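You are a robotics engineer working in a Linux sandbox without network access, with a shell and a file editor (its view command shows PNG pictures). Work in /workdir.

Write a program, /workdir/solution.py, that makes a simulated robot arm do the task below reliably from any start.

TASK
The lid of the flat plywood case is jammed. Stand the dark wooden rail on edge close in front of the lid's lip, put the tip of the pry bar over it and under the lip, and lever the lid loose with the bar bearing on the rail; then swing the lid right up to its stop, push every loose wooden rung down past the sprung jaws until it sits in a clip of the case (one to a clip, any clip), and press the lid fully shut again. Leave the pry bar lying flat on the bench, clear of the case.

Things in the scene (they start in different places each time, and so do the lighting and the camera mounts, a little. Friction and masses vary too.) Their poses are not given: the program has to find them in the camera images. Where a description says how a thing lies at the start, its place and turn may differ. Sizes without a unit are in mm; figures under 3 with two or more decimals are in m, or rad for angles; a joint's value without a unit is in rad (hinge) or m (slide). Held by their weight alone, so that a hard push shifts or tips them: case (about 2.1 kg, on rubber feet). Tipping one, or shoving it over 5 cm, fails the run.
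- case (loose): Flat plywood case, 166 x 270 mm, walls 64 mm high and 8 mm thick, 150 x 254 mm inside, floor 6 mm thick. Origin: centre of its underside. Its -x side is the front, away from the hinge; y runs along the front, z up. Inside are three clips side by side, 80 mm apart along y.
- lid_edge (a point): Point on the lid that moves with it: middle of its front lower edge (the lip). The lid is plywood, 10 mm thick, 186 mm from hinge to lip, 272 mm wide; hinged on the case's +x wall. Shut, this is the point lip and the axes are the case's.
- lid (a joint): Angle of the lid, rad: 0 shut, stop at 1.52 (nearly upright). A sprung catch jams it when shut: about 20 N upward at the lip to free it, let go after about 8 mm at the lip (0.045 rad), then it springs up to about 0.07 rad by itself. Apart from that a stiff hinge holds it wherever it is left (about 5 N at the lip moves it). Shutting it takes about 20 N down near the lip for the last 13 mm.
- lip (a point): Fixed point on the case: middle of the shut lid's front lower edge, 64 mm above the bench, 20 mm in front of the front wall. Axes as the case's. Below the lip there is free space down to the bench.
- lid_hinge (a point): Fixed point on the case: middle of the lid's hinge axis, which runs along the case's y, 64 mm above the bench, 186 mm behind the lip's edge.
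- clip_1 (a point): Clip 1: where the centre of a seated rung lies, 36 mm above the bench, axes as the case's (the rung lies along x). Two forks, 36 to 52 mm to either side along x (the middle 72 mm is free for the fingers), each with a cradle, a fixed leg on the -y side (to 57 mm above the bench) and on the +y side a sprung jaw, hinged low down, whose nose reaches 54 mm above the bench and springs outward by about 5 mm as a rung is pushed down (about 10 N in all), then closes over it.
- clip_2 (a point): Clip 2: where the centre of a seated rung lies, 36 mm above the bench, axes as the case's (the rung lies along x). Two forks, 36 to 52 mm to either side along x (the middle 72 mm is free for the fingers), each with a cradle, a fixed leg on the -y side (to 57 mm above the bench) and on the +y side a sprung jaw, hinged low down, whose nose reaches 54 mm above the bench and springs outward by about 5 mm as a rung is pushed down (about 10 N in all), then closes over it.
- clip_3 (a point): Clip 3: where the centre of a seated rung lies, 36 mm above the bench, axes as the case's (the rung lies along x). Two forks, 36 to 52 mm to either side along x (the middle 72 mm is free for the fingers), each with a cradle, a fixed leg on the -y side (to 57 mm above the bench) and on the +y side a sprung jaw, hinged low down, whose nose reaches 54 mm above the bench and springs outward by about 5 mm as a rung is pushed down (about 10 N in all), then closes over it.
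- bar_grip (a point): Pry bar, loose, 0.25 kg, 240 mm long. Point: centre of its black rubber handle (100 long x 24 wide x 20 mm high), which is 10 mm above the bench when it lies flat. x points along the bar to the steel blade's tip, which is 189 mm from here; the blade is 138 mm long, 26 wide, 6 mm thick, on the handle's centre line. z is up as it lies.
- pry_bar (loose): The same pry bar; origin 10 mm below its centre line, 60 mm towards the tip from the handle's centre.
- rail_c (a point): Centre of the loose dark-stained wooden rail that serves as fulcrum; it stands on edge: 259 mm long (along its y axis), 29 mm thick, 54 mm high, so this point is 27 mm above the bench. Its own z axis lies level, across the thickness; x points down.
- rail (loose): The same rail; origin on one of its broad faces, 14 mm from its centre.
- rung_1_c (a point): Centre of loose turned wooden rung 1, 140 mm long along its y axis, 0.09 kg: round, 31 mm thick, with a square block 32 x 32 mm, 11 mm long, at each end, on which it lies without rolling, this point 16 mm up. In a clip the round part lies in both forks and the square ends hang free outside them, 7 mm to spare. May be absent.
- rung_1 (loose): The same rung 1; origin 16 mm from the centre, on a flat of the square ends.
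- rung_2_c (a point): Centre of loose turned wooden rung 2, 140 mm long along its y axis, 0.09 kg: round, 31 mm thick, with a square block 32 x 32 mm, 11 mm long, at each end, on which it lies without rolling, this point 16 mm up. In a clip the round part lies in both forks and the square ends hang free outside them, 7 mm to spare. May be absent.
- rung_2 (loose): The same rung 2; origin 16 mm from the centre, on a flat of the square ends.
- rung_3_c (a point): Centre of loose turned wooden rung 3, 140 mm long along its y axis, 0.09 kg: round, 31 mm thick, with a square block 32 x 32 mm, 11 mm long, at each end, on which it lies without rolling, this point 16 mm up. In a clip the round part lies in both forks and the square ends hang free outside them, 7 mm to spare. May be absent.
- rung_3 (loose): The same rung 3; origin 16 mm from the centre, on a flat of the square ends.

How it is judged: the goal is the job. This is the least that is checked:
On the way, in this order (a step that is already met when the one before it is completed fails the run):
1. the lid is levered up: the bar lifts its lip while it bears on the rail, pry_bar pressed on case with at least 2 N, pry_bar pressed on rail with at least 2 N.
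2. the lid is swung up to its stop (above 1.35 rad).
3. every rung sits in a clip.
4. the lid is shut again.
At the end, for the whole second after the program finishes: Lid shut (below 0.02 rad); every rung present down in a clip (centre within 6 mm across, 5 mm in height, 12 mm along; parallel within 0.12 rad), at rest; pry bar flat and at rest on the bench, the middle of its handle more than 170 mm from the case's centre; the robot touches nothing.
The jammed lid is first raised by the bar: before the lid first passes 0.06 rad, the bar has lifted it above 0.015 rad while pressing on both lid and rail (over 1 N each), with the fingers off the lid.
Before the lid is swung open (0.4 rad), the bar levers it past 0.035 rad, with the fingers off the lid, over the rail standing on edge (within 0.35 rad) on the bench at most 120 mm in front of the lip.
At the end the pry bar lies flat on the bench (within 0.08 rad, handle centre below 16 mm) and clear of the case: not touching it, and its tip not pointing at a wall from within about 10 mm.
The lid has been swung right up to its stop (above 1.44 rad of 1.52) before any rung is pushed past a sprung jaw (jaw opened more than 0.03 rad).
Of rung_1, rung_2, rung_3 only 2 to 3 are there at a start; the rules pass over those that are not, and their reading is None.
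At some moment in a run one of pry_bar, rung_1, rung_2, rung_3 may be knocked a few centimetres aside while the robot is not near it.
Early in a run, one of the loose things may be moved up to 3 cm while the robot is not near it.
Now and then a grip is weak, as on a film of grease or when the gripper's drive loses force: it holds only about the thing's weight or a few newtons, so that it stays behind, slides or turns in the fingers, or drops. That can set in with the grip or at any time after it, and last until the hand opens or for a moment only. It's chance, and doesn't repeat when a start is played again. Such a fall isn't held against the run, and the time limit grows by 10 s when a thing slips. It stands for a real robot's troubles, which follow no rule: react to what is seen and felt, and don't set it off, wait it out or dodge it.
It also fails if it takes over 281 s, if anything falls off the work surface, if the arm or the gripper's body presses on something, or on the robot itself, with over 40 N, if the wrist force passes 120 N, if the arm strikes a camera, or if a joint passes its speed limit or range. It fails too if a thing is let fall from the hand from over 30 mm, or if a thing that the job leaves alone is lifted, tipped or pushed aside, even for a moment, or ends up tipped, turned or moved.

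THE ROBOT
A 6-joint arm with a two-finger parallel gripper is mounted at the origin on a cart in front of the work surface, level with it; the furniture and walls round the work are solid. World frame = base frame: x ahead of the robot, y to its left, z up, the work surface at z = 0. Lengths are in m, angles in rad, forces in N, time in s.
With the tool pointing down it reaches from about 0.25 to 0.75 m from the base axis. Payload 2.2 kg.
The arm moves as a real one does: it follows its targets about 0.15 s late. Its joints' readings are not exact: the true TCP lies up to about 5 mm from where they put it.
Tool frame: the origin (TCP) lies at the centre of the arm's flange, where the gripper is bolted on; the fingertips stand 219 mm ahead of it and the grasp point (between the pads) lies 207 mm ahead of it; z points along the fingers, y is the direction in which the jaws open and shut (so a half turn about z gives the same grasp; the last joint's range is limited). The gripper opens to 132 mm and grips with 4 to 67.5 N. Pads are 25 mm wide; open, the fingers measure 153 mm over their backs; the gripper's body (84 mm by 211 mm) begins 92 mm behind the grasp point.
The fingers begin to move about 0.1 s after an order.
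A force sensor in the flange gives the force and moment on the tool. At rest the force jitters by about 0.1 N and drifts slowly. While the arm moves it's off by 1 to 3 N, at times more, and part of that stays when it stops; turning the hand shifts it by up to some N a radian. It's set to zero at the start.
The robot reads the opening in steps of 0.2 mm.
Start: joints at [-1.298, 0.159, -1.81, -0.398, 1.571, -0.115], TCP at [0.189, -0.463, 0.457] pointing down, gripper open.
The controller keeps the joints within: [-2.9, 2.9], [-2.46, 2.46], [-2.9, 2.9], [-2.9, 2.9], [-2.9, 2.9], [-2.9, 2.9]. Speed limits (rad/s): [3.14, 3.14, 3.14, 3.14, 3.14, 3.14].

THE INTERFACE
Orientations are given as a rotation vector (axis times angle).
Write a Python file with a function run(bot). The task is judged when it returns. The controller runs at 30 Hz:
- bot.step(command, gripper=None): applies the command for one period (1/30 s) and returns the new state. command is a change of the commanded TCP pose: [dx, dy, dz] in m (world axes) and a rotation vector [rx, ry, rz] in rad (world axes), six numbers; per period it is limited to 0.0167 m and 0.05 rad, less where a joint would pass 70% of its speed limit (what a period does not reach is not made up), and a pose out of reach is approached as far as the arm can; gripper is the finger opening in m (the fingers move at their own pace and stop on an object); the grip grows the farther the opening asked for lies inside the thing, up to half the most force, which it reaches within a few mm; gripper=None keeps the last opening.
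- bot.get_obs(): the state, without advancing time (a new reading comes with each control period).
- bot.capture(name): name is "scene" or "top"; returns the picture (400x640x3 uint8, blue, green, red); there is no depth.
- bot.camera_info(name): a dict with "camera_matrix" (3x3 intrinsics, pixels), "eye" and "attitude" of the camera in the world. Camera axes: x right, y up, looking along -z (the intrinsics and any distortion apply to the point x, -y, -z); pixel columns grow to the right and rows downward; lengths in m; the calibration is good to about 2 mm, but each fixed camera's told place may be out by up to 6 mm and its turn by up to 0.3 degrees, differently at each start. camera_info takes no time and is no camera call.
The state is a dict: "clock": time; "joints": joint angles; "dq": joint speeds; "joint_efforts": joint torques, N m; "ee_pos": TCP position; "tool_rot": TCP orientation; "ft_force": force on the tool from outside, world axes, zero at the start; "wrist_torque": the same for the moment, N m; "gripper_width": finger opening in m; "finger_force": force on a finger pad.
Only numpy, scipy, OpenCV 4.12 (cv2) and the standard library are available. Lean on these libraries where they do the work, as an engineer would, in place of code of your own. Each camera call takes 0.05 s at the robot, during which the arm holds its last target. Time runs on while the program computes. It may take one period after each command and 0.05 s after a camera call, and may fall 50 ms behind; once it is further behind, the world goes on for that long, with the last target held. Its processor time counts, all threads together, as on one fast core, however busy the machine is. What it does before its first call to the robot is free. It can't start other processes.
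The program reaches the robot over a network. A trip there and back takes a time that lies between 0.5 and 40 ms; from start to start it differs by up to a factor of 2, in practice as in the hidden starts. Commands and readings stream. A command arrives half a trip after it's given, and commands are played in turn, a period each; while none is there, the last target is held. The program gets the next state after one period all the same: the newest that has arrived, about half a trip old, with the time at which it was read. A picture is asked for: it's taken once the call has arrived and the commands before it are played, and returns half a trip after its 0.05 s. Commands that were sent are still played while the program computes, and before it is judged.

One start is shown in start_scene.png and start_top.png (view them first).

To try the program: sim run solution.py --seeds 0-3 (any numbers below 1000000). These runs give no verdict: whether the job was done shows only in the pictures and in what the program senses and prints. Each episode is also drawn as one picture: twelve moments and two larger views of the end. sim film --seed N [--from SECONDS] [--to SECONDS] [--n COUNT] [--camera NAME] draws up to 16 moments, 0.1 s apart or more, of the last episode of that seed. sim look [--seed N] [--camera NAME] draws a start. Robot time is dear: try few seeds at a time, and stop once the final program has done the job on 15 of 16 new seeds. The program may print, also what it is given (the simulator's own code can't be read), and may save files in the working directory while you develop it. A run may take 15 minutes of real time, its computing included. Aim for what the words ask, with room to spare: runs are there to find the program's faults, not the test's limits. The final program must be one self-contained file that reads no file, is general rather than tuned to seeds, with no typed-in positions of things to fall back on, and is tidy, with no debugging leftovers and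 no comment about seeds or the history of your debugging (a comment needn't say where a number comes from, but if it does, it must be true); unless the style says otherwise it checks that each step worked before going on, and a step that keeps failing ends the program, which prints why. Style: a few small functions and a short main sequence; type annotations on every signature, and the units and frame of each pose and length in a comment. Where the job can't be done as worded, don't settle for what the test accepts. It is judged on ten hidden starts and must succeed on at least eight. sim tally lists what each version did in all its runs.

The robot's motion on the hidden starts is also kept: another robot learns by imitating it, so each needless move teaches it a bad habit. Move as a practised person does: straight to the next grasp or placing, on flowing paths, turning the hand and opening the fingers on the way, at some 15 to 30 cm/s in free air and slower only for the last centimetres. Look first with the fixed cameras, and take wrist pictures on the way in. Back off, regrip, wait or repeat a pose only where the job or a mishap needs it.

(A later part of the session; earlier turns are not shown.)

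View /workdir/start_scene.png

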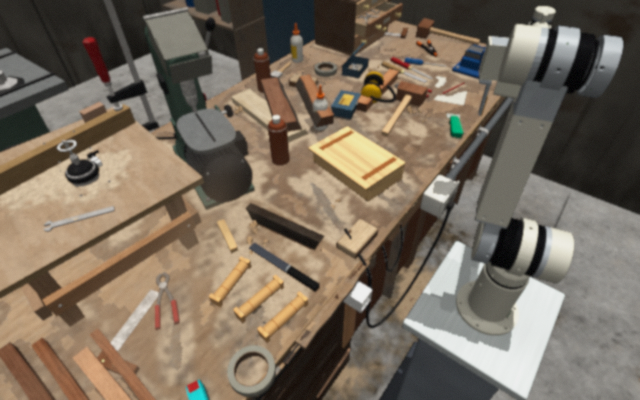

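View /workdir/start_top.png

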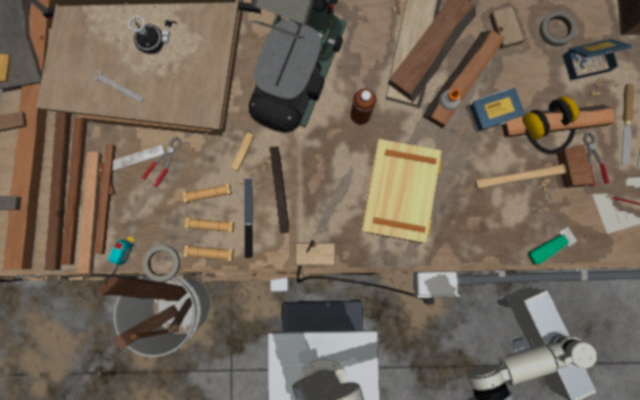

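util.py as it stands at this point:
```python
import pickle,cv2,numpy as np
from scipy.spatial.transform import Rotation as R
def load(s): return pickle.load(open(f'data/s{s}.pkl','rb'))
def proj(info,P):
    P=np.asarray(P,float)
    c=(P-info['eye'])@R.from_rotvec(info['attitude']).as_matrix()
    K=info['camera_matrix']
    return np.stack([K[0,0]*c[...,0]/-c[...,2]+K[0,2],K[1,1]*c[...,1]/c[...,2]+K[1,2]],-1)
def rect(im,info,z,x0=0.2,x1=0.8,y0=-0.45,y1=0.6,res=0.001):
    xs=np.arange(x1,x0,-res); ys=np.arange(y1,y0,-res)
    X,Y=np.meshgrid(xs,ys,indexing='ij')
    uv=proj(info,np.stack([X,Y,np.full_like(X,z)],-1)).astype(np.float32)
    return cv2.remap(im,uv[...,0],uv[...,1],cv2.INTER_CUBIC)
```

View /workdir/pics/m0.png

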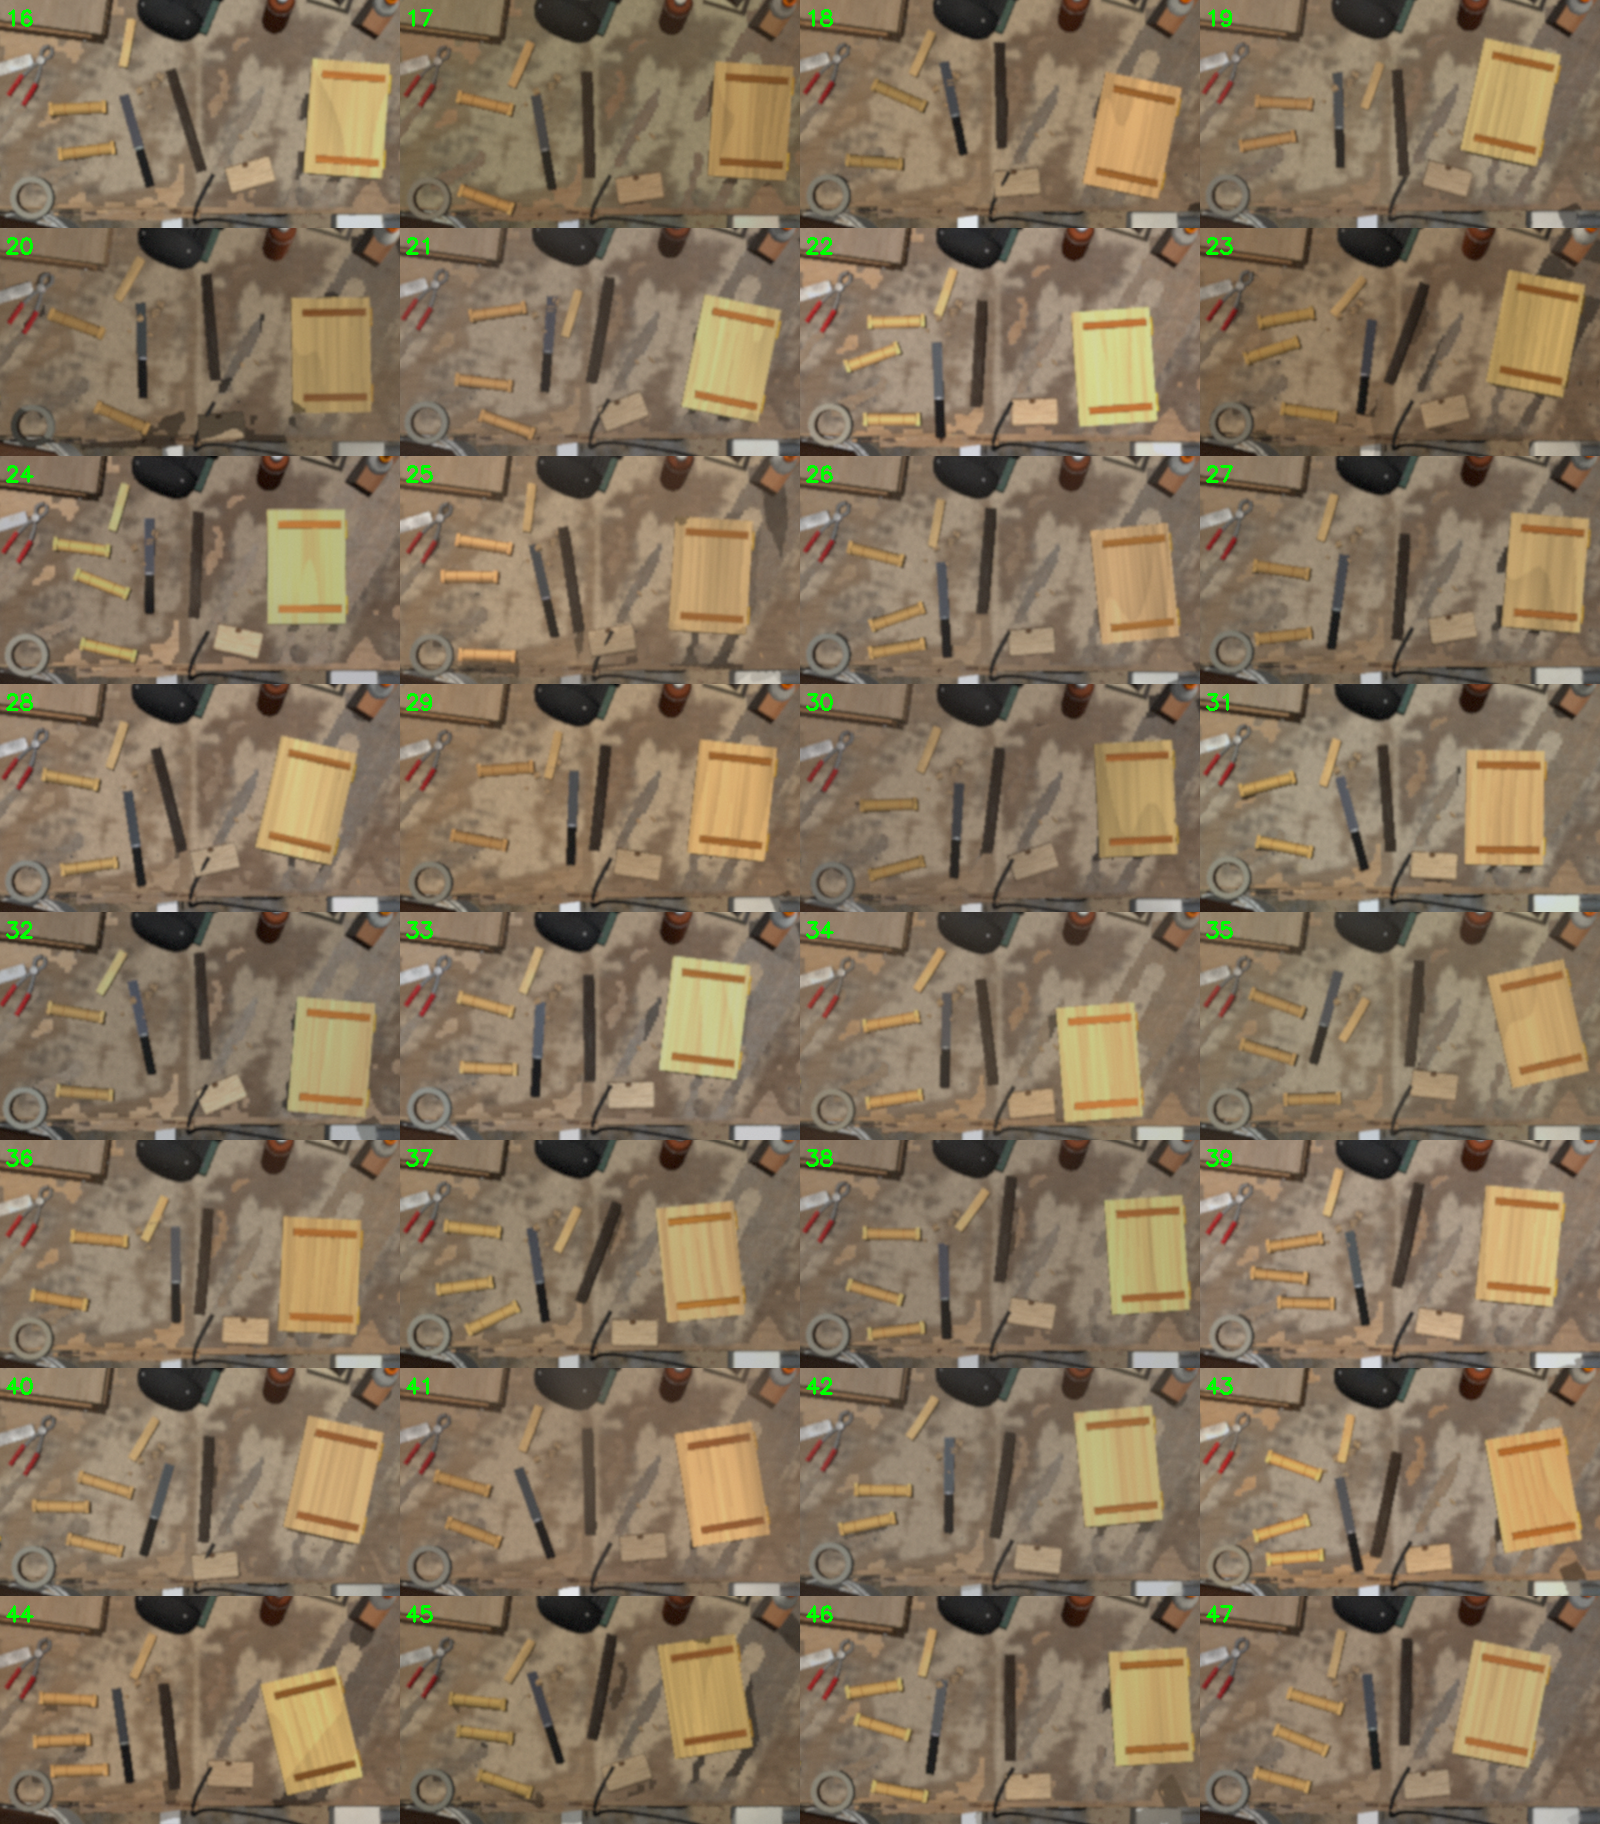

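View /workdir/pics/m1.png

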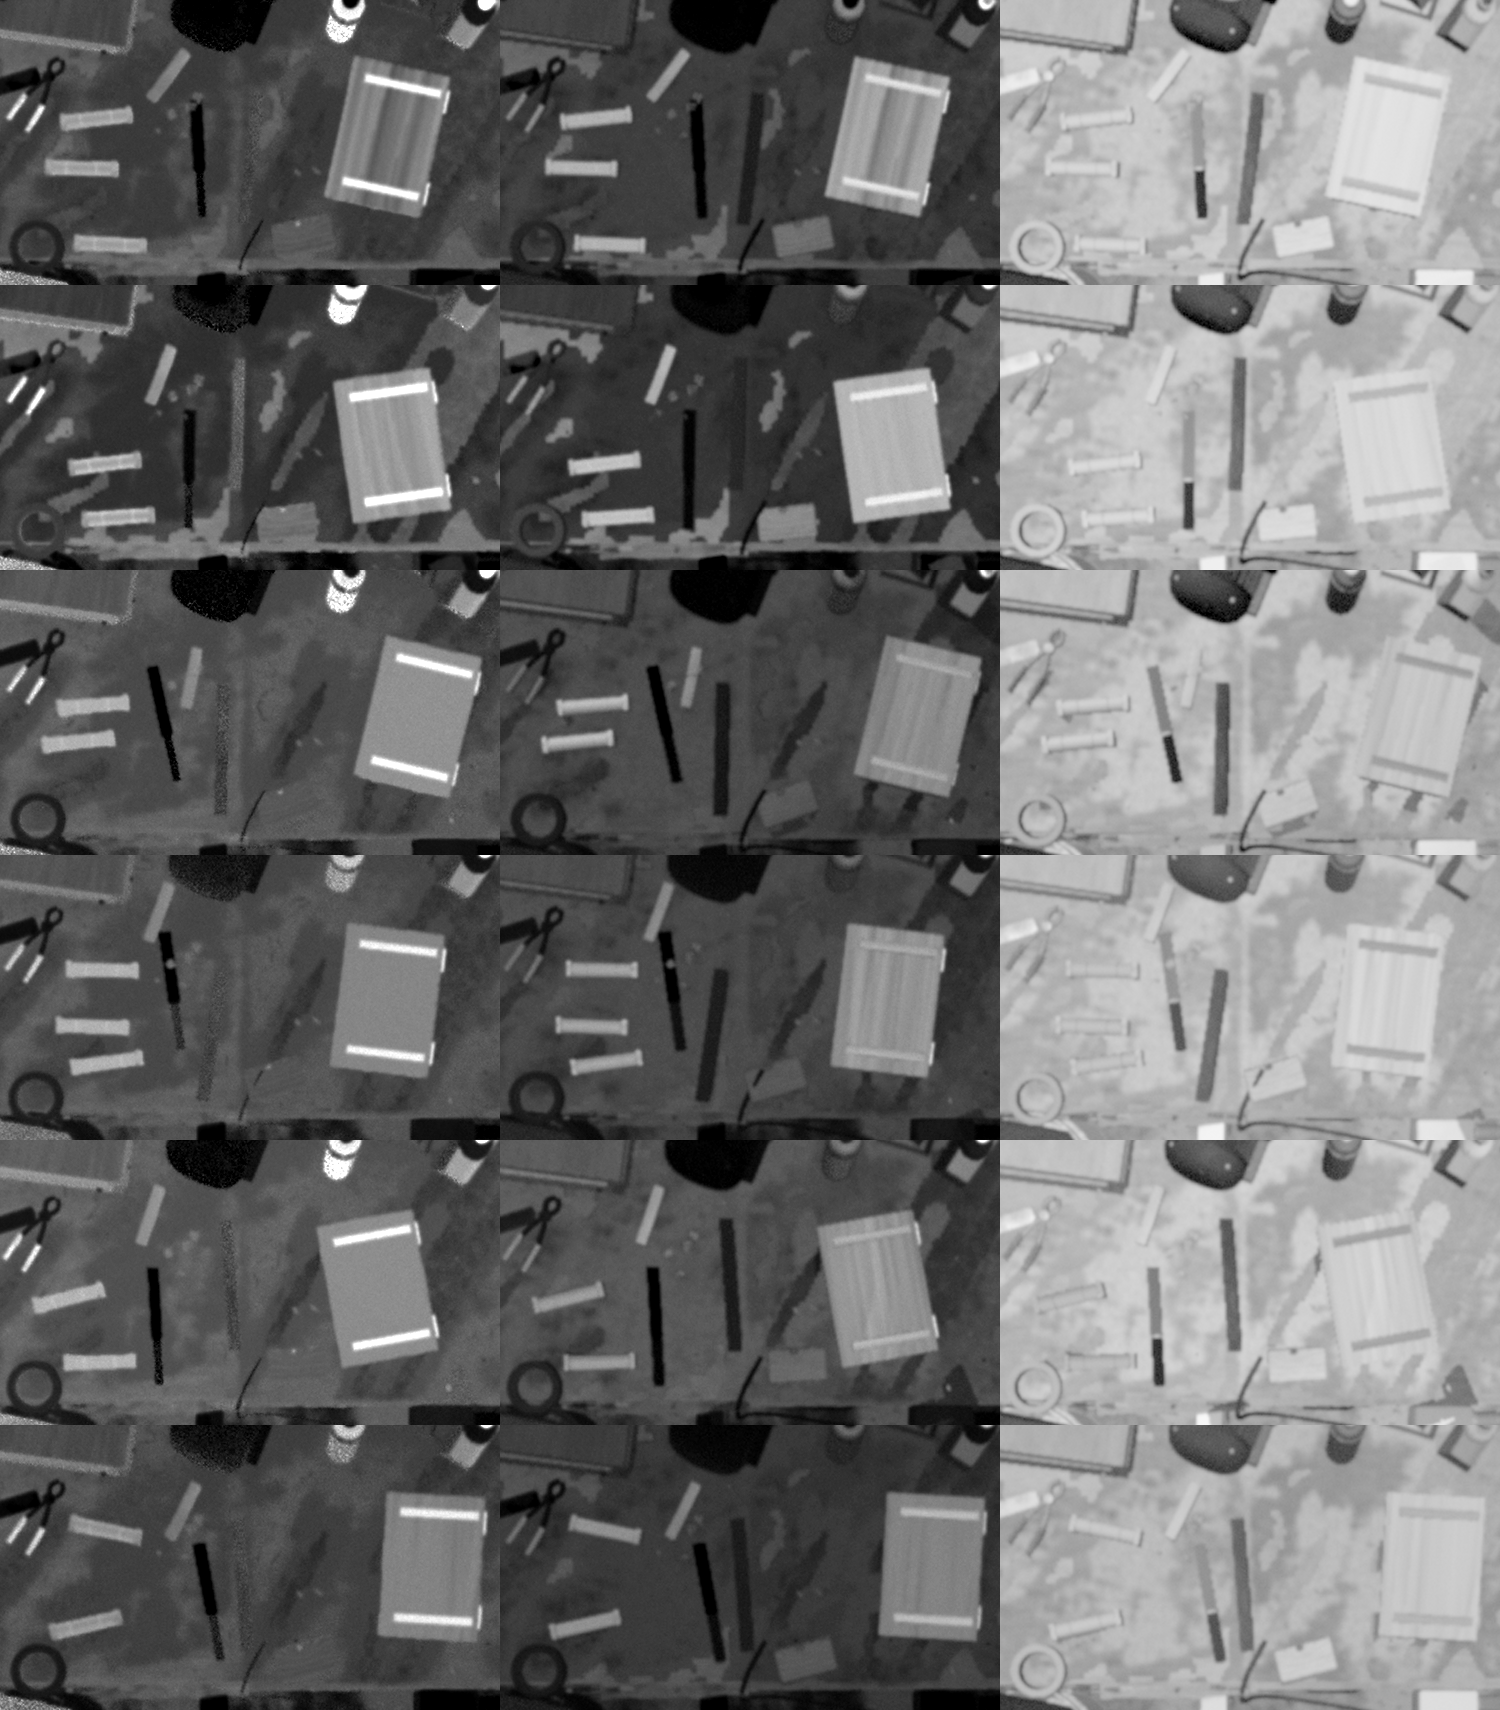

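```bash
cd /workdir; cat > vis.py <<'E'
from __future__ import annotations
import itertools
from dataclasses import dataclass
import cv2, numpy as np
from scipy.spatial.transform import Rotation
from scipy.ndimage import map_coordinates
cv2.setNumThreads(1)
Vec=np.ndarray
def rotz(a):
    c,s=np.cos(a),np.sin(a); return np.array([[c,-s,0],[s,c,0],[0,0,1.]])
class View:
    def __init__(s,im,info):
        s.eye=np.array(info['eye'],float)
        Rm=np.diag([1.,-1,-1])@Rotation.from_rotvec(info['attitude']).as_matrix().T
        s.P=np.array(info['camera_matrix'])@np.c_[Rm,-Rm@s.eye]
        b,g,r=cv2.split(im.astype(np.float32)+8)
        s.f={'yellow':np.log((r+g)/2/b),'dark':-(r+g+b)/300,'grey':(b-(r+g)/2)/50}
        s.im=im
    def project(s,p):
        q=p@s.P[:,:3].T+s.P[:,3]; return q[...,:2]/q[...,2:]
    def plan(s,f,c,yaw,z,n,res):
        A=np.zeros((4,3)); A[:2,:2]=rotz(yaw)[:2,:2]*res
        A[:2,2]=c-A[:2,:2]@((np.array(n)-1)/2); A[2,2]=z; A[3,2]=1
        return cv2.warpPerspective(s.f[f],s.P@A,tuple(n),flags=cv2.INTER_LINEAR|cv2.WARP_INVERSE_MAP,borderMode=cv2.BORDER_REPLICATE),A
def search(v,f,L,W,z,c,half,yaws,res=0.004,band=0.012):
    out=[]
    l,w,b=[int(round(q/res/2))*2+1 for q in (L-band/2,W-band/2,band*0.7)]
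    dl,dw=int(round((L+band)/2/res)),int(round((W+band)/2/res))
    for a in yaws:
        ext=np.abs(rotz(a)[:2,:2]).T@half
        n=(2*(ext/res+[dl,dw])+1).astype(int)
        m,A=v.plan(f,c,a,z,n,res)
        k=l//3
        thirds=cv2.blur(m,(k|1,w)); 
        sh=lambda im,i,j: im[dw+j:im.shape[0]-dw+j,dl+i:im.shape[1]-dl+i]
        ins=np.minimum(np.minimum(sh(thirds,-k,0),sh(thirds,k,0)),sh(thirds,0,0))
        side=cv2.blur(m,(l,b)); end=cv2.blur(m,(b,w))
        o=[sh(side,0,dw),sh(side,0,-dw),sh(end,dl,0),sh(end,-dl,0)]
        sc=ins-0.5*np.maximum.reduce(o)-0.125*sum(o)
        pk=(sc>=cv2.dilate(sc,np.ones((9,9),np.uint8)))&(sc>0.03)
        j,i=np.nonzero(pk)
        xy=np.c_[i+dl,j+dw,np.ones(len(i))]@A[:2].T
        ok=np.all(np.abs(xy-c)<=half,1)
        out.append(np.c_[xy,np.full(len(i),a),sc[j,i]][ok])
    out=np.vstack(out); out=out[np.argsort(-out[:,3])]
    keep=[]
    for p in out[:300]:
        if all(np.any(np.abs(rotz(q[2])[:2,:2].T@(p[:2]-q[:2]))>[L*.7,W]) for q in keep): keep.append(p)
        if len(keep)>5:break
    return np.array(keep)
E
cat > t1.py <<'E'
from util import *
from vis import *
import time
np.set_printoptions(precision=3,suppress=True,linewidth=200)
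c=np.array([0.53,0.05]);half=np.array([0.22,0.47]);yaws=np.radians(np.arange(-90,90,5))
res={}
for s in range(48):
    d=load(s); t=time.process_time(); v=View(d['top'][0],d['top_info'])
    case=search(v,'yellow',.272,.186,.074,c,half,yaws,.008,.02)
    rung=search(v,'yellow',.14,.032,.025,c,half,yaws)
    rail=search(v,'dark',.259,.029,.054,c,half,yaws)
    bar=search(v,'grey',.239,.025,.015,c,half,yaws)
    res[s]=dict(case=case,rung=rung,rail=rail,bar=bar)
    print(s,'%.2f'%(time.process_time()-t),case[:2,3],rung[:,3],rail[:3,3],bar[:2,3],'same' if np.linalg.norm(rail[0,:2]-bar[0,:2])<.03 else '')
pickle.dump(res,open('data/coarse.pk','wb'))
E
python3 t1.py
```

```text
0 0.28 [0.173 0.048] [0.211 0.188 0.14  0.132 0.126 0.107] [0.574 0.381 0.24 ] [0.552 0.235] 
1 0.27 [0.191 0.055] [0.25  0.234 0.147 0.144 0.135 0.118] [0.542 0.308 0.216] [0.623 0.261] 
2 0.28 [0.17  0.064] [0.227 0.208 0.155 0.141 0.109 0.103] [0.478 0.465 0.206] [0.593 0.242] same
3 0.27 [0.186 0.058] [0.217 0.194 0.136 0.131 0.128 0.111] [0.577 0.356 0.209] [0.517 0.221] 
4 0.28 [0.153 0.062] [0.268 0.223 0.207 0.157 0.149 0.142] [0.396 0.292 0.182] [0.46  0.281] 
5 0.28 [0.175 0.082] [0.317 0.317 0.197 0.193 0.189 0.096] [0.508 0.258 0.184] [0.425 0.389] 
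6 0.28 [0.153 0.043] [0.208 0.195 0.142 0.127 0.117 0.097] [0.364 0.168 0.131] [0.357 0.175] 
7 0.28 [0.169 0.059] [0.298 0.271 0.163 0.156 0.15  0.114] [0.437 0.292 0.199] [0.386 0.187] 
8 0.28 [0.253 0.085] [0.318 0.294 0.239 0.198 0.193 0.123] [0.525 0.274 0.174] [0.423 0.417] 
9 0.29 [0.157 0.076] [0.301 0.288 0.278 0.189 0.184 0.173] [0.557 0.32  0.17 ] [0.439 0.211] 
10 0.28 [0.167 0.072] [0.239 0.236 0.231 0.146 0.131 0.13 ] [0.39  0.296 0.179] [0.474 0.253] 
11 0.30 [0.179 0.06 ] [0.23  0.223 0.144 0.135 0.119 0.109] [0.593 0.439 0.181] [0.516 0.207] 
12 0.29 [0.195 0.05 ] [0.244 0.227 0.193 0.143 0.142 0.139] [0.497 0.294 0.179] [0.504 0.209] 
13 0.28 [0.161 0.072] [0.252 0.231 0.23  0.15  0.138 0.138] [0.498 0.302 0.21 ] [0.397 0.195] 
14 0.27 [0.151 0.059] [0.251 0.209 0.157 0.142 0.131 0.112] [0.644 0.392 0.214] [0.587 0.284] 
15 0.27 [0.176 0.066] [0.229 0.211 0.132 0.124 0.123 0.078] [0.441 0.249 0.166] [0.388 0.205] 
16 0.27 [0.182 0.064] [0.323 0.272 0.17  0.158 0.153 0.105] [0.524 0.405 0.212] [0.486 0.299] 
17 0.27 [0.189 0.07 ] [0.257 0.237 0.174 0.125 0.114 0.079] [0.437 0.318 0.153] [0.452 0.214] 
18 0.27 [0.201 0.053] [0.228 0.219 0.138 0.137 0.128 0.107] [0.54  0.36  0.183] [0.544 0.244] 
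19 0.27 [0.203 0.041] [0.232 0.195 0.166 0.159 0.121 0.085] [0.36  0.344 0.176] [0.381 0.216] 
20 0.27 [0.167 0.049] [0.231 0.202 0.16  0.12  0.111 0.096] [0.477 0.316 0.239] [0.404 0.251] 
21 0.28 [0.162 0.065] [0.237 0.215 0.186 0.159 0.149 0.137] [0.423 0.31  0.193] [0.306 0.174] 
22 0.27 [0.137 0.07 ] [0.274 0.22  0.219 0.19  0.188 0.173] [0.517 0.188 0.184] [0.462 0.282] 
23 0.26 [0.197 0.06 ] [0.266 0.25  0.248 0.136 0.132 0.126] [0.362 0.32  0.15 ] [0.517 0.221] 
24 0.28 [0.13  0.053] [0.248 0.244 0.208 0.183 0.176 0.104] [0.344 0.237 0.218] [0.376 0.234] 
25 0.28 [0.144 0.052] [0.198 0.192 0.178 0.127 0.124 0.123] [0.397 0.321 0.167] [0.419 0.218] 
26 0.28 [0.168 0.06 ] [0.27  0.261 0.222 0.147 0.142 0.141] [0.539 0.25  0.15 ] [0.42  0.212] 
27 0.24 [0.182 0.067] [0.278 0.226 0.159 0.144 0.139 0.111] [0.421 0.276 0.182] [0.445 0.217] 
28 0.21 [0.174 0.054] [0.229 0.211 0.158 0.146 0.112 0.111] [0.573 0.369 0.164] [0.541 0.242] 
29 0.18 [0.198 0.054] [0.254 0.226 0.141 0.138 0.115 0.114] [0.553 0.381 0.203] [0.552 0.247] 
30 0.19 [0.214 0.055] [0.251 0.243 0.141 0.128 0.125 0.095] [0.462 0.332 0.157] [0.393 0.185] 
31 0.19 [0.221 0.063] [0.314 0.294 0.194 0.146 0.146 0.1  ] [0.609 0.277 0.185] [0.47 0.2 ] 
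32 0.19 [0.127 0.062] [0.229 0.197 0.165 0.159 0.102 0.095] [0.428 0.184 0.179] [0.363 0.252] 
33 0.20 [0.112 0.065] [0.24  0.216 0.167 0.162 0.117 0.116] [0.498 0.188 0.168] [0.506 0.244] 
34 0.19 [0.154 0.072] [0.267 0.254 0.201 0.149 0.147 0.078] [0.434 0.258 0.136] [0.311 0.216] 
35 0.18 [0.186 0.049] [0.233 0.21  0.21  0.142 0.118 0.116] [0.408 0.316 0.133] [0.307 0.198] same
36 0.18 [0.222 0.047] [0.304 0.298 0.183 0.149 0.145 0.082] [0.421 0.283 0.154] [0.362 0.275] 
37 0.18 [0.165 0.059] [0.263 0.26  0.25  0.166 0.161 0.142] [0.416 0.332 0.212] [0.466 0.29 ] 
38 0.19 [0.167 0.056] [0.239 0.227 0.216 0.139 0.134 0.123] [0.38  0.231 0.172] [0.35  0.241] 
39 0.19 [0.191 0.07 ] [0.291 0.263 0.26  0.197 0.156 0.152] [0.463 0.334 0.198] [0.488 0.298] 
40 0.21 [0.181 0.062] [0.253 0.23  0.209 0.146 0.117 0.115] [0.471 0.305 0.214] [0.378 0.296] 
41 0.19 [0.189 0.053] [0.259 0.25  0.128 0.108 0.106 0.083] [0.371 0.34  0.159] [0.474 0.213] same
42 0.18 [0.153 0.046] [0.269 0.24  0.141 0.134 0.128 0.079] [0.366 0.236 0.165] [0.311 0.227] 
43 0.19 [0.276 0.085] [0.332 0.328 0.304 0.21  0.175 0.17 ] [0.556 0.371 0.198] [0.438 0.306] 
44 0.19 [0.215 0.078] [0.239 0.228 0.224 0.142 0.13  0.119] [0.444 0.403 0.205] [0.543 0.237] 
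45 0.19 [0.221 0.056] [0.261 0.233 0.232 0.139 0.129 0.128] [0.505 0.303 0.155] [0.505 0.29 ] 
46 0.19 [0.189 0.069] [0.293 0.254 0.247 0.162 0.162 0.141] [0.5   0.226 0.158] [0.395 0.27 ] 
47 0.19 [0.155 0.073] [0.276 0.263 0.252 0.139 0.135 0.123] [0.504 0.327 0.175] [0.465 0.216]
```

```bash
cd /workdir; cat >> vis.py <<'E'
def box(x0,x1,hy,z0,z1):
    return np.array(list(itertools.product((x0,x1),(-hy,hy),(z0,z1))))
def rod(hx,r,z):
    a=np.arange(16)*np.pi/8
    return np.array([(x,r*np.cos(t),z+r*np.sin(t)) for x in (-hx,hx) for t in a])
RUNG=[rod(.06,.0155,.016),box(-.07,-.059,.016,0,.032),box(.059,.07,.016,0,.032)]
RAIL=[box(-.1295,.1295,.0145,0,.054)]
BAR=[box(-.05,.05,.012,0,.02),box(.05,.189,.013,.007,.013)]
CASE=[box(-.083,.083,.135,0,.064),box(-.103,.083,.136,.064,.074)]
def place(pts,p): return pts@rotz(p[2]).T+[p[0],p[1],0]
def outline(v,parts,p,gap=1.5):
    hulls=[];P=[];N=[];own=[]
    for k,part in enumerate(parts):
        uv=v.project(place(part,p)).astype(np.float32)
        ix=cv2.convexHull(uv,returnPoints=False)[:,0]
        a=uv[ix]; e=np.roll(a,-1,0)-a; ln=np.linalg.norm(e,axis=1)
        n=np.c_[e[:,1],-e[:,0]]/ln[:,None]
        hulls.append((n,(n*a).sum(1)))
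        for i,j,l,nn in zip(ix,np.roll(ix,-1),ln,n):
            if l<4: continue
            m=int(min(max((l-3)/gap,1),24))
            t=(1.5+(l-3)*(np.arange(m)+.5)/m)/l
            P.append(part[i]+t[:,None]*(part[j]-part[i])); N.append(np.tile(nn,(m,1))); own+= [k]*m
    P=np.vstack(P);N=np.vstack(N);own=np.array(own)
    uv=v.project(place(P,p))+N*0.7
    ok=np.ones(len(P),bool)
    for k,(n,d) in enumerate(hulls): ok&=(own==k)|((uv@n.T-d).max(1)>0)
    return P[ok],N[ok]
def fit(v,f,parts,p,reaches=(5,3,2.5)):
    p=np.array(p,float)
    for reach in reaches:
        P,N=outline(v,parts,p)
        uv=v.project(place(P,p))
        s=np.arange(-reach-1,reach+1.01,.25)
        T=N[:,::-1]*[1,-1]
        prof=0
        for o in (-1,0,1):
            g=(uv+o*T*.7)[:,None]+s[:,None]*N[:,None]
            prof=prof+cv2.remap(v.f[f],g.astype(np.float32),None,cv2.INTER_CUBIC)/3
        gr=prof[:,:-8]-prof[:,8:]; s=s[4:-4]
        top=gr.max(1)
        w=np.clip(gr-0.7*top[:,None],0,None)*(np.abs(s-s[gr.argmax(1)][:,None])<1.6)
        off=(w*s).sum(1)/(w.sum(1)+1e-9)
        J=np.stack([((v.project(place(P,p+d))-uv)*N).sum(1)/1e-4 for d in np.eye(3)*1e-4]+[np.ones(len(P))],1)
        w0=np.clip(top/np.median(top),0,1)**2
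        x=np.zeros(4); wt=w0
        for _ in range(6):
            x=np.linalg.solve(J.T@(J*wt[:,None])+np.diag([1,1,1e-2,1e-3]),J.T@(wt*off))
            r=off-J@x; wt=w0/(1+(r/.5)**2)
        p+=x[:3]
    good=(np.abs(r+x[3])<1.0)&(top>0.4*np.median(top))
    ends=np.abs(J[:,:2]@rotz(p[2])[:2,0])>np.abs(J[:,:2]@rotz(p[2])[:2,1])
    return p,dict(good=good.mean(),ends=good[ends].mean(),grow=x[3],con=np.median(top),rms=np.sqrt((wt*r*r).sum()/wt.sum()),pts=uv+N*off[:,None],mod=uv)
E
cat > t2.py <<'E'
from util import *
from vis import *
import time
np.set_printoptions(precision=1,suppress=True,linewidth=200)
res=pickle.load(open('data/coarse.pk','rb'))
for s in range(0,48,4):
    d=load(s); v=View(d['top'][0],d['top_info']); u=View(d['scene'][0],d['scene_info']); r=res[s]
    c=r['case'][0,:3].copy(); c[2]-=np.pi/2; c[:2]+=rotz(c[2])[:2,0]*.01
    b=r['bar'][0,:3].copy(); b[:2]-=rotz(b[2])[:2,0]*.0695
    rail=[q for q in r['rail'] if np.linalg.norm(q[:2]-r['bar'][0,:2])>.03][0]
    print(s)
    for nm,f,m,p in [('case','yellow',CASE,c),('rail','dark',RAIL,rail[:3]),('bar','grey',BAR,b)]+[('rung','yellow',RUNG,q[:3]) for q in r['rung'][:4]]:
        t=time.process_time();a,ia=fit(v,f,m,p);t=time.process_time()-t; bb,ib=fit(u,f,m,a)
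        print('  ',nm,a*1000,(bb-a)*1000,'%.3f'%t,*[' | '+' '.join('%s %.2f'%(k,i[k]) for k in ('good','ends','grow','con','rms')) for i in (ia,ib)])
E
python3 t2.py
```

```text
0
   case [  556.4  -242.8 -1819.1] [-10.9  -0.6   8.7] 0.008  | good 0.92 ends 0.83 grow -0.09 con 0.17 rms 0.32  | good 0.96 ends 0.96 grow -0.47 con 0.14 rms 0.21
   rail [549.3 100.4  11.4] [-10.2  -1.6   0.7] 0.005  | good 1.00 ends 1.00 grow -0.69 con 0.50 rms 0.18  | good 0.36 ends 0.23 grow -1.07 con 0.51 rms 0.28
   bar [ 486.5  214.6 -289.8] [-8.9 -2.2  4.1] 0.006  | good 0.67 ends 0.67 grow -0.66 con 0.48 rms 0.35  | good 0.64 ends 0.57 grow -0.75 con 0.48 rms 0.34
   rung [  508.5   337.5 -1370.1] [-9.7 -3.  -1.1] 0.004  | good 1.00 ends 1.00 grow -0.61 con 0.21 rms 0.11  | good 1.00 ends 1.00 grow -0.65 con 0.19 rms 0.10
   rung [ 588.7  364.4 1447.2] [-9.8 -3.5 -6. ] 0.005  | good 1.00 ends 1.00 grow -0.53 con 0.19 rms 0.17  | good 0.99 ends 1.00 grow -0.56 con 0.17 rms 0.17
   rung [ 658.6 -305.8 1321.6] [ 8.5 -8.6 16.8] 0.005  | good 0.00 ends 0.00 grow -2.29 con 0.25 rms 0.06  | good 0.00 ends 0.00 grow 1.61 con 0.03 rms 0.24
   rung [  455.9  -254.8 -1815.1] [  5.6 -14.3 -17.6] 0.004  | good 0.00 ends 0.00 grow -2.30 con 0.25 rms 0.04  | good 0.02 ends 0.10 grow 1.90 con 0.07 rms 0.22
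4
   case [  566.   -221.2 -1785.1] [ 9.2 -5.8 12.3] 0.006  | good 0.91 ends 0.81 grow -0.14 con 0.17 rms 0.30  | good 0.97 ends 0.95 grow -0.25 con 0.17 rms 0.21
   rail [ 528.    48.3 -117.8] [ 6.1 -2.1  9.7] 0.004  | good 0.93 ends 0.75 grow -0.52 con 0.43 rms 0.24  | good 0.52 ends 0.18 grow -0.94 con 0.46 rms 0.24
   bar [462.5 148.2  53.7] [ 4.5 -1.4  8.9] 0.005  | good 0.74 ends 0.83 grow -0.63 con 0.40 rms 0.33  | good 0.48 ends 0.14 grow -0.90 con 0.44 rms 0.38
   rung [  610.5   353.1 -1453.9] [ 4.3 -1.5  7.2] 0.004  | good 1.00 ends 1.00 grow -0.24 con 0.24 rms 0.17  | good 0.99 ends 0.94 grow -0.34 con 0.23 rms 0.17
   rung [  512.8   382.  -1591.7] [ 3.4 -2.6  1.2] 0.004  | good 1.00 ends 1.00 grow -0.32 con 0.27 rms 0.12  | good 0.99 ends 0.94 grow -0.43 con 0.24 rms 0.19
   rung [  362.3   325.8 -1620.5] [ 2.7 -4.3 12.8] 0.005  | good 1.00 ends 1.00 grow -0.35 con 0.21 rms 0.14  | good 0.94 ends 0.94 grow -0.29 con 0.23 rms 0.17
   rung [ 707.2  202.3 -633.2] [0.9 4.3 6.7] 0.004  | good 0.31 ends 0.30 grow -1.04 con 0.15 rms 0.22  | good 0.08 ends 0.00 grow -1.26 con 0.16 rms 0.19
8
   case [  522.2  -229.9 -1427.1] [11.8 -5.  -1.8] 0.006  | good 0.93 ends 0.81 grow 0.19 con 0.23 rms 0.27  | good 0.95 ends 0.92 grow -0.19 con 0.19 rms 0.27
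   rail [565.6  73.9 -34.1] [ 10.   -2.4 -12.3] 0.004  | good 0.89 ends 0.75 grow -0.62 con 0.55 rms 0.26  | good 0.64 ends 0.33 grow -0.90 con 0.56 rms 0.27
   bar [410.6 172.1  -5.3] [ 7.2  0.2 -6.8] 0.005  | good 0.76 ends 0.83 grow -0.62 con 0.31 rms 0.31  | good 0.58 ends 1.00 grow -0.76 con 0.47 rms 0.34
   rung [  491.5   336.4 -1450.5] [ 8.3 -2.4  2.6] 0.005  | good 1.00 ends 1.00 grow -0.24 con 0.34 rms 0.13  | good 1.00 ends 1.00 grow -0.28 con 0.28 rms 0.18
   rung [  386.1   310.1 -1499.6] [ 8.1 -2.5  3.8] 0.004  | good 1.00 ends 1.00 grow -0.22 con 0.33 rms 0.13  | good 1.00 ends 1.00 grow -0.31 con 0.29 rms 0.16
   rung [ 658.7  229.3 -367.5] [1.5 2.9 2.6] 0.005  | good 0.16 ends 0.10 grow -1.13 con 0.24 rms 0.13  | good 0.14 ends 0.20 grow -1.16 con 0.20 rms 0.19
   rung [  430.2  -280.5 -1425. ] [  9.  -14.3  18.1] 0.003  | good 0.00 ends 0.00 grow -2.26 con 0.35 rms 0.04  | good 0.00 ends 0.00 grow 1.76 con 0.04 rms 0.36
12
   case [  569.6  -186.2 -1731.8] [ 2.2 -9.9 -1. ] 0.005  | good 0.85 ends 0.74 grow 0.03 con 0.19 rms 0.41  | good 0.98 ends 0.96 grow -0.24 con 0.15 rms 0.25
   rail [ 509.    15.8 -394.5] [-13.9  -1.3  12.2] 0.003  | good 0.95 ends 1.00 grow -0.55 con 0.52 rms 0.18  | good 0.75 ends 0.00 grow -0.56 con 0.47 rms 0.30
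   bar [438.9 146.8  62.6] [ 0.9 -6.4  3. ] 0.004  | good 0.83 ends 1.00 grow -0.57 con 0.49 rms 0.27  | good 0.58 ends 1.00 grow -0.83 con 0.57 rms 0.34
   rung [  603.5   368.9 -1600.5] [-0.4 -8.  10.8] 0.004  | good 0.95 ends 0.89 grow -0.59 con 0.20 rms 0.20  | good 0.90 ends 0.76 grow -0.68 con 0.21 rms 0.18
   rung [  513.4   351.2 -1440. ] [-0.2 -7.9  2.1] 0.004  | good 1.00 ends 1.00 grow -0.69 con 0.23 rms 0.13  | good 0.84 ends 0.44 grow -0.82 con 0.25 rms 0.16
   rung [  376.1   285.1 -1449.1] [-0.3 -7.7  4.3] 0.003  | good 1.00 ends 1.00 grow -0.54 con 0.20 rms 0.17  | good 0.96 ends 0.91 grow -0.70 con 0.22 rms 0.16
   rung [ 670.3  185.9 -307.3] [ -6.6  -2.3 -10.5] 0.003  | good 0.14 ends 0.11 grow -1.20 con 0.15 rms 0.17  | good 0.22 ends 0.00 grow -1.25 con 0.14 rms 0.22
16
   case [  544.   -309.8 -1647.2] [ 2.  12.7  1.3] 0.005  | good 0.88 ends 0.75 grow 0.07 con 0.18 rms 0.34  | good 0.87 ends 0.82 grow -0.54 con 0.17 rms 0.31
   rail [543.6  83.3 299.3] [ 0.6 11.1 -4.7] 0.003  | good 0.91 ends 0.38 grow -0.62 con 0.49 rms 0.17  | good 0.62 ends 0.17 grow -0.92 con 0.60 rms 0.28
   bar [431.1 187.6 282. ] [ 2.8 11.3 -2.3] 0.004  | good 0.80 ends 1.00 grow -0.64 con 0.45 rms 0.25  | good 0.49 ends 0.00 grow -1.05 con 0.56 rms 0.37
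   rung [  471.7   329.5 -1444.9] [ 3.8  8.4 -5.5] 0.003  | good 1.00 ends 1.00 grow -0.52 con 0.30 rms 0.17  | good 0.84 ends 0.50 grow -0.69 con 0.30 rms 0.25
   rung [  577.4   352.  -1517.2] [ 3.4  7.9 -8.4] 0.004  | good 1.00 ends 1.00 grow -0.52 con 0.29 rms 0.19  | good 0.93 ends 0.76 grow -0.67 con 0.28 rms 0.21
   rung [ 747.6  227.9 -171.5] [  4.7  10.3 -10.4] 0.004  | good 0.58 ends 0.33 grow -0.94 con 0.17 rms 0.16  | good 0.52 ends 0.40 grow -0.91 con 0.16 rms 0.21
   rung [ 449.2 -301.5 1496.5] [11.7 11.  -9.8] 0.003  | good 0.00 ends 0.00 grow -2.24 con 0.30 rms 0.05  | good 0.05 ends 0.14 grow 2.12 con 0.04 rms 0.21
20
   case [  525.4  -272.2 -1558.8] [ 2.3 -3.4 -5. ] 0.005  | good 0.88 ends 0.81 grow 0.20 con 0.15 rms 0.33  | good 0.97 ends 0.94 grow 0.03 con 0.17 rms 0.27
   rail [596.4  24.7  86.7] [ -0.7  -1.9 -10.5] 0.003  | good 0.95 ends 0.75 grow -0.41 con 0.38 rms 0.27  | good 0.71 ends 0.25 grow -0.62 con 0.49 rms 0.33
   bar [474.2 193.5  23.5] [ 3.2 -0.2 -4. ] 0.006  | good 0.83 ends 0.67 grow -0.67 con 0.42 rms 0.27  | good 0.55 ends 1.00 grow -0.92 con 0.59 rms 0.42
   rung [ 608.9  356.1 1212.9] [  4.4  -1.5 -11.1] 0.005  | good 1.00 ends 1.00 grow -0.48 con 0.22 rms 0.19  | good 0.99 ends 1.00 grow -0.44 con 0.21 rms 0.20
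   rung [ 376.5  242.3 1161.9] [  3.1  -0.  -12. ] 0.005  | good 0.97 ends 1.00 grow -0.47 con 0.21 rms 0.23  | good 0.99 ends 1.00 grow -0.53 con 0.22 rms 0.18
   rung [ 727.7  220.2 -515.7] [14.9 -6.3  2.2] 0.005  | good 0.76 ends 0.90 grow -0.82 con 0.14 rms 0.21  | good 0.00 ends 0.00 grow -1.36 con 0.12 rms 0.23
   rung [ 360.6  503.7 1160.1] [  -0.6   -2.3 -138.6] 0.005  | good 0.38 ends 0.80 grow -0.28 con 0.02 rms 0.62  | good 0.28 ends 0.39 grow -0.98 con 0.02 rms 0.60
24
   case [  564.2  -213.5 -1558.8] [ 7.9 -8.5 -5.6] 0.008  | good 0.90 ends 0.79 grow 0.16 con 0.11 rms 0.32  | good 0.94 ends 0.92 grow -0.45 con 0.18 rms 0.31
   rail [572.4  59.  -39. ] [ 5.2 -3.9 -5.8] 0.004  | good 0.86 ends 0.50 grow -0.58 con 0.30 rms 0.31  | good 0.53 ends 0.17 grow -0.93 con 0.60 rms 0.29
   bar [505.4 176.4  -0.3] [ 4.2 -3.9  2.3] 0.005  | good 0.86 ends 1.00 grow -0.57 con 0.37 rms 0.29  | good 0.44 ends 0.00 grow -1.12 con 0.53 rms 0.42
   rung [ 528.8  292.2 1198.2] [ 4.1 -6.3  5.7] 0.005  | good 1.00 ends 1.00 grow -0.31 con 0.26 rms 0.10  | good 0.96 ends 0.88 grow -0.42 con 0.24 rms 0.18
   rung [ 619.4  342.5 1435.3] [ 3.7 -6.9  6.2] 0.005  | good 1.00 ends 1.00 grow -0.21 con 0.24 rms 0.18  | good 0.97 ends 0.88 grow -0.44 con 0.23 rms 0.17
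   rung [ 366.5  276.5 1343. ] [ 4.2 -7.2  2.9] 0.004  | good 1.00 ends 1.00 grow -0.13 con 0.25 rms 0.13  | good 0.96 ends 0.84 grow -0.34 con 0.24 rms 0.17
   rung [ 676.  -230.3 1570.4] [25.9 17.7  3.5] 0.005  | good 0.00 ends 0.00 grow -2.20 con 0.34 rms 0.04  | good 0.43 ends 0.62 grow 0.53 con 0.05 rms 0.32
28
   case [  548.1  -212.9 -1806.5] [-7.6  2.9  5.7] 0.008  | good 0.86 ends 0.76 grow -0.08 con 0.18 rms 0.35  | good 0.93 ends 0.89 grow -0.63 con 0.16 rms 0.20
   rail [553.8 124.8 249.5] [-8.   0.8 -5.8] 0.004  | good 0.93 ends 0.50 grow -0.63 con 0.49 rms 0.17  | good 0.66 ends 0.18 grow -0.84 con 0.51 rms 0.26
   bar [395.  202.6 147.4] [-5.7  1.1 -5.4] 0.005  | good 0.72 ends 1.00 grow -0.68 con 0.51 rms 0.26  | good 0.57 ends 0.86 grow -0.90 con 0.50 rms 0.31
   rung [  394.9   323.4 -1426.6] [ -3.1  -2.1 -11. ] 0.004  | good 1.00 ends 1.00 grow -0.53 con 0.22 rms 0.17  | good 0.96 ends 0.87 grow -0.68 con 0.22 rms 0.14
   rung [ 608.   369.2 1384.1] [-5.  -3.2 -8.2] 0.005  | good 1.00 ends 1.00 grow -0.55 con 0.21 rms 0.14  | good 0.94 ends 0.88 grow -0.60 con 0.20 rms 0.17
   rung [ 651.6 -273.1 1338.8] [ 8.2 -5.8 -0.3] 0.005  | good 0.00 ends 0.00 grow -2.32 con 0.25 rms 0.04  | good 0.00 ends 0.00 grow 1.53 con 0.09 rms 0.18
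   rung [  448.1  -225.  -1797.3] [  7.5  -6.7 -10.5] 0.005  | good 0.00 ends 0.00 grow -2.32 con 0.26 rms 0.04  | good 0.02 ends 0.12 grow 1.93 con 0.07 rms 0.20
32
   case [  480.9  -271.7 -1657.6] [ -0.2 -14.7   3.3] 0.007  | good 0.93 ends 0.81 grow 0.37 con 0.12 rms 0.29  | good 0.95 ends 0.90 grow -0.15 con 0.14 rms 0.31
   rail [608.7  44.7  55. ] [ 12.  -11.    3.4] 0.004  | good 0.96 ends 0.75 grow -0.37 con 0.39 rms 0.30  | good 0.67 ends 0.17 grow -0.70 con 0.54 rms 0.27
   bar [493.  180.6 204.3] [ -3.8 -11.5  -1.1] 0.005  | good 0.80 ends 1.00 grow -0.58 con 0.39 rms 0.34  | good 0.49 ends 0.57 grow -0.97 con 0.57 rms 0.45
   rung [ 398.2  334.6 1485.5] [ -3.3 -14.4   2.1] 0.005  | good 1.00 ends 1.00 grow -0.35 con 0.22 rms 0.17  | good 0.93 ends 0.83 grow -0.57 con 0.23 rms 0.19
   rung [ 596.1  357.2 1397.9] [ -4.1 -14.2   1.2] 0.005  | good 1.00 ends 1.00 grow -0.46 con 0.21 rms 0.15  | good 0.96 ends 0.88 grow -0.53 con 0.20 rms 0.18
   rung [  588.8  -318.5 -1653.7] [ 18.3  -3.7 -22.7] 0.005  | good 0.00 ends 0.00 grow -2.23 con 0.34 rms 0.05  | good 0.48 ends 0.38 grow 0.84 con 0.02 rms 0.32
   rung [  383.3  -260.5 -1662. ] [  8.1 -14.1  11.7] 0.005  | good 0.00 ends 0.00 grow -2.26 con 0.33 rms 0.05  | good 0.11 ends 0.11 grow 2.31 con 0.04 rms 0.23
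36
   case [  503.   -245.3 -1617. ] [ 2.2  4.1 -3.3] 0.005  | good 0.93 ends 0.83 grow 0.01 con 0.22 rms 0.26  | good 0.95 ends 0.92 grow -0.54 con 0.21 rms 0.22
   rail [541.6  40.  -82.1] [-1.1  6.1 -8.3] 0.003  | good 0.91 ends 0.50 grow -0.50 con 0.41 rms 0.22  | good 0.70 ends 0.23 grow -0.81 con 0.52 rms 0.25
   bar [443.5 110.2   8.7] [ 2.5  6.2 -3.7] 0.005  | good 0.97 ends 1.00 grow -0.52 con 0.34 rms 0.17  | good 0.57 ends 0.86 grow -0.84 con 0.53 rms 0.40
   rung [ 600.1  298.6 1471.8] [  4.2   3.2 -11.2] 0.004  | good 1.00 ends 1.00 grow -0.57 con 0.30 rms 0.15  | good 0.94 ends 0.76 grow -0.62 con 0.32 rms 0.15
   rung [ 449.7  397.3 1387.6] [  4.2   3.7 -10.9] 0.004  | good 1.00 ends 1.00 grow -0.39 con 0.29 rms 0.17  | good 0.94 ends 0.84 grow -0.38 con 0.31 rms 0.26
   rung [ 641.1  165.8 -437.4] [-4.2  8.9 -3.1] 0.004  | good 0.49 ends 0.44 grow -1.02 con 0.17 rms 0.21  | good 0.27 ends 0.10 grow -1.10 con 0.16 rms 0.27
   rung [  405.1  -277.7 -1616.1] [ 7.  -1.9 -4. ] 0.004  | good 0.00 ends 0.00 grow -2.25 con 0.27 rms 0.06  | good 0.00 ends 0.00 grow 2.23 con 0.12 rms 0.17
40
   case [  559.3  -278.8 -1791.9] [12.3  9.3  4.6] 0.006  | good 0.86 ends 0.81 grow -0.36 con 0.17 rms 0.32  | good 0.96 ends 0.95 grow -0.43 con 0.16 rms 0.25
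   rail [542.1  33.6 -54.1] [-2.4 12.7  3.1] 0.003  | good 0.84 ends 0.50 grow -0.56 con 0.50 rms 0.25  | good 0.70 ends 0.00 grow -0.79 con 0.54 rms 0.26
   bar [ 428.   177.8 -280.3] [12.4 12.4  3.2] 0.005  | good 0.93 ends 1.00 grow -0.55 con 0.42 rms 0.20  | good 0.52 ends 0.17 grow -0.93 con 0.63 rms 0.36
   rung [ 407.1  309.8 1334.8] [11.3 11.4  1.1] 0.004  | good 1.00 ends 1.00 grow -0.61 con 0.24 rms 0.14  | good 0.97 ends 0.95 grow -0.55 con 0.24 rms 0.17
   rung [ 555.7  282.9 1264.2] [12.6 11.7  1.4] 0.004  | good 0.98 ends 0.90 grow -0.68 con 0.24 rms 0.12  | good 0.91 ends 0.81 grow -0.56 con 0.23 rms 0.16
   rung [  502.8   393.4 -1592.8] [12.4 11.4 -2.6] 0.004  | good 1.00 ends 1.00 grow -0.52 con 0.23 rms 0.18  | good 0.96 ends 0.89 grow -0.44 con 0.22 rms 0.16
   rung [ 676.2  184.5 -534.4] [14.3 12.8  2. ] 0.005  | good 0.00 ends 0.00 grow -1.29 con 0.16 rms 0.12  | good 0.00 ends 0.00 grow -1.51 con 0.14 rms 0.14
44
   case [  509.5  -226.3 -1331.1] [ 3.9 -4.9 -9.5] 0.007  | good 0.93 ends 0.83 grow 0.15 con 0.20 rms 0.30  | good 0.96 ends 0.94 grow -0.15 con 0.18 rms 0.26
   rail [495.3 124.4 107.4] [ 2.4 -2.1 -9.4] 0.004  | good 0.95 ends 1.00 grow -0.63 con 0.50 rms 0.18  | good 0.64 ends 0.23 grow -0.75 con 0.59 rms 0.25
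   bar [432.  231.2 146.6] [ 2.3 -1.2 -5.2] 0.005  | good 0.73 ends 1.00 grow -0.80 con 0.51 rms 0.24  | good 0.55 ends 0.71 grow -0.97 con 0.66 rms 0.37
   rung [  488.1   389.9 -1533.4] [ 2.3 -2.9  8.3] 0.004  | good 1.00 ends 1.00 grow -0.37 con 0.24 rms 0.19  | good 0.94 ends 0.83 grow -0.37 con 0.24 rms 0.22
   rung [  414.8   347.5 -1553.7] [ 1.8 -2.5  3.4] 0.003  | good 1.00 ends 1.00 grow -0.36 con 0.24 rms 0.20  | good 0.97 ends 0.94 grow -0.39 con 0.24 rms 0.25
   rung [ 589.7  375.3 1519.6] [ 3.  -3.2 -3. ] 0.003  | good 1.00 ends 1.00 grow -0.42 con 0.21 rms 0.24  | good 0.97 ends 0.94 grow -0.37 con 0.21 rms 0.22
   rung [ 708.6  184.9 -418.6] [ 24.5 -11.   -2.5] 0.003  | good 0.09 ends 0.44 grow -1.24 con 0.15 rms 0.17  | good 0.00 ends 0.00 grow -1.37 con 0.16 rms 0.15
```

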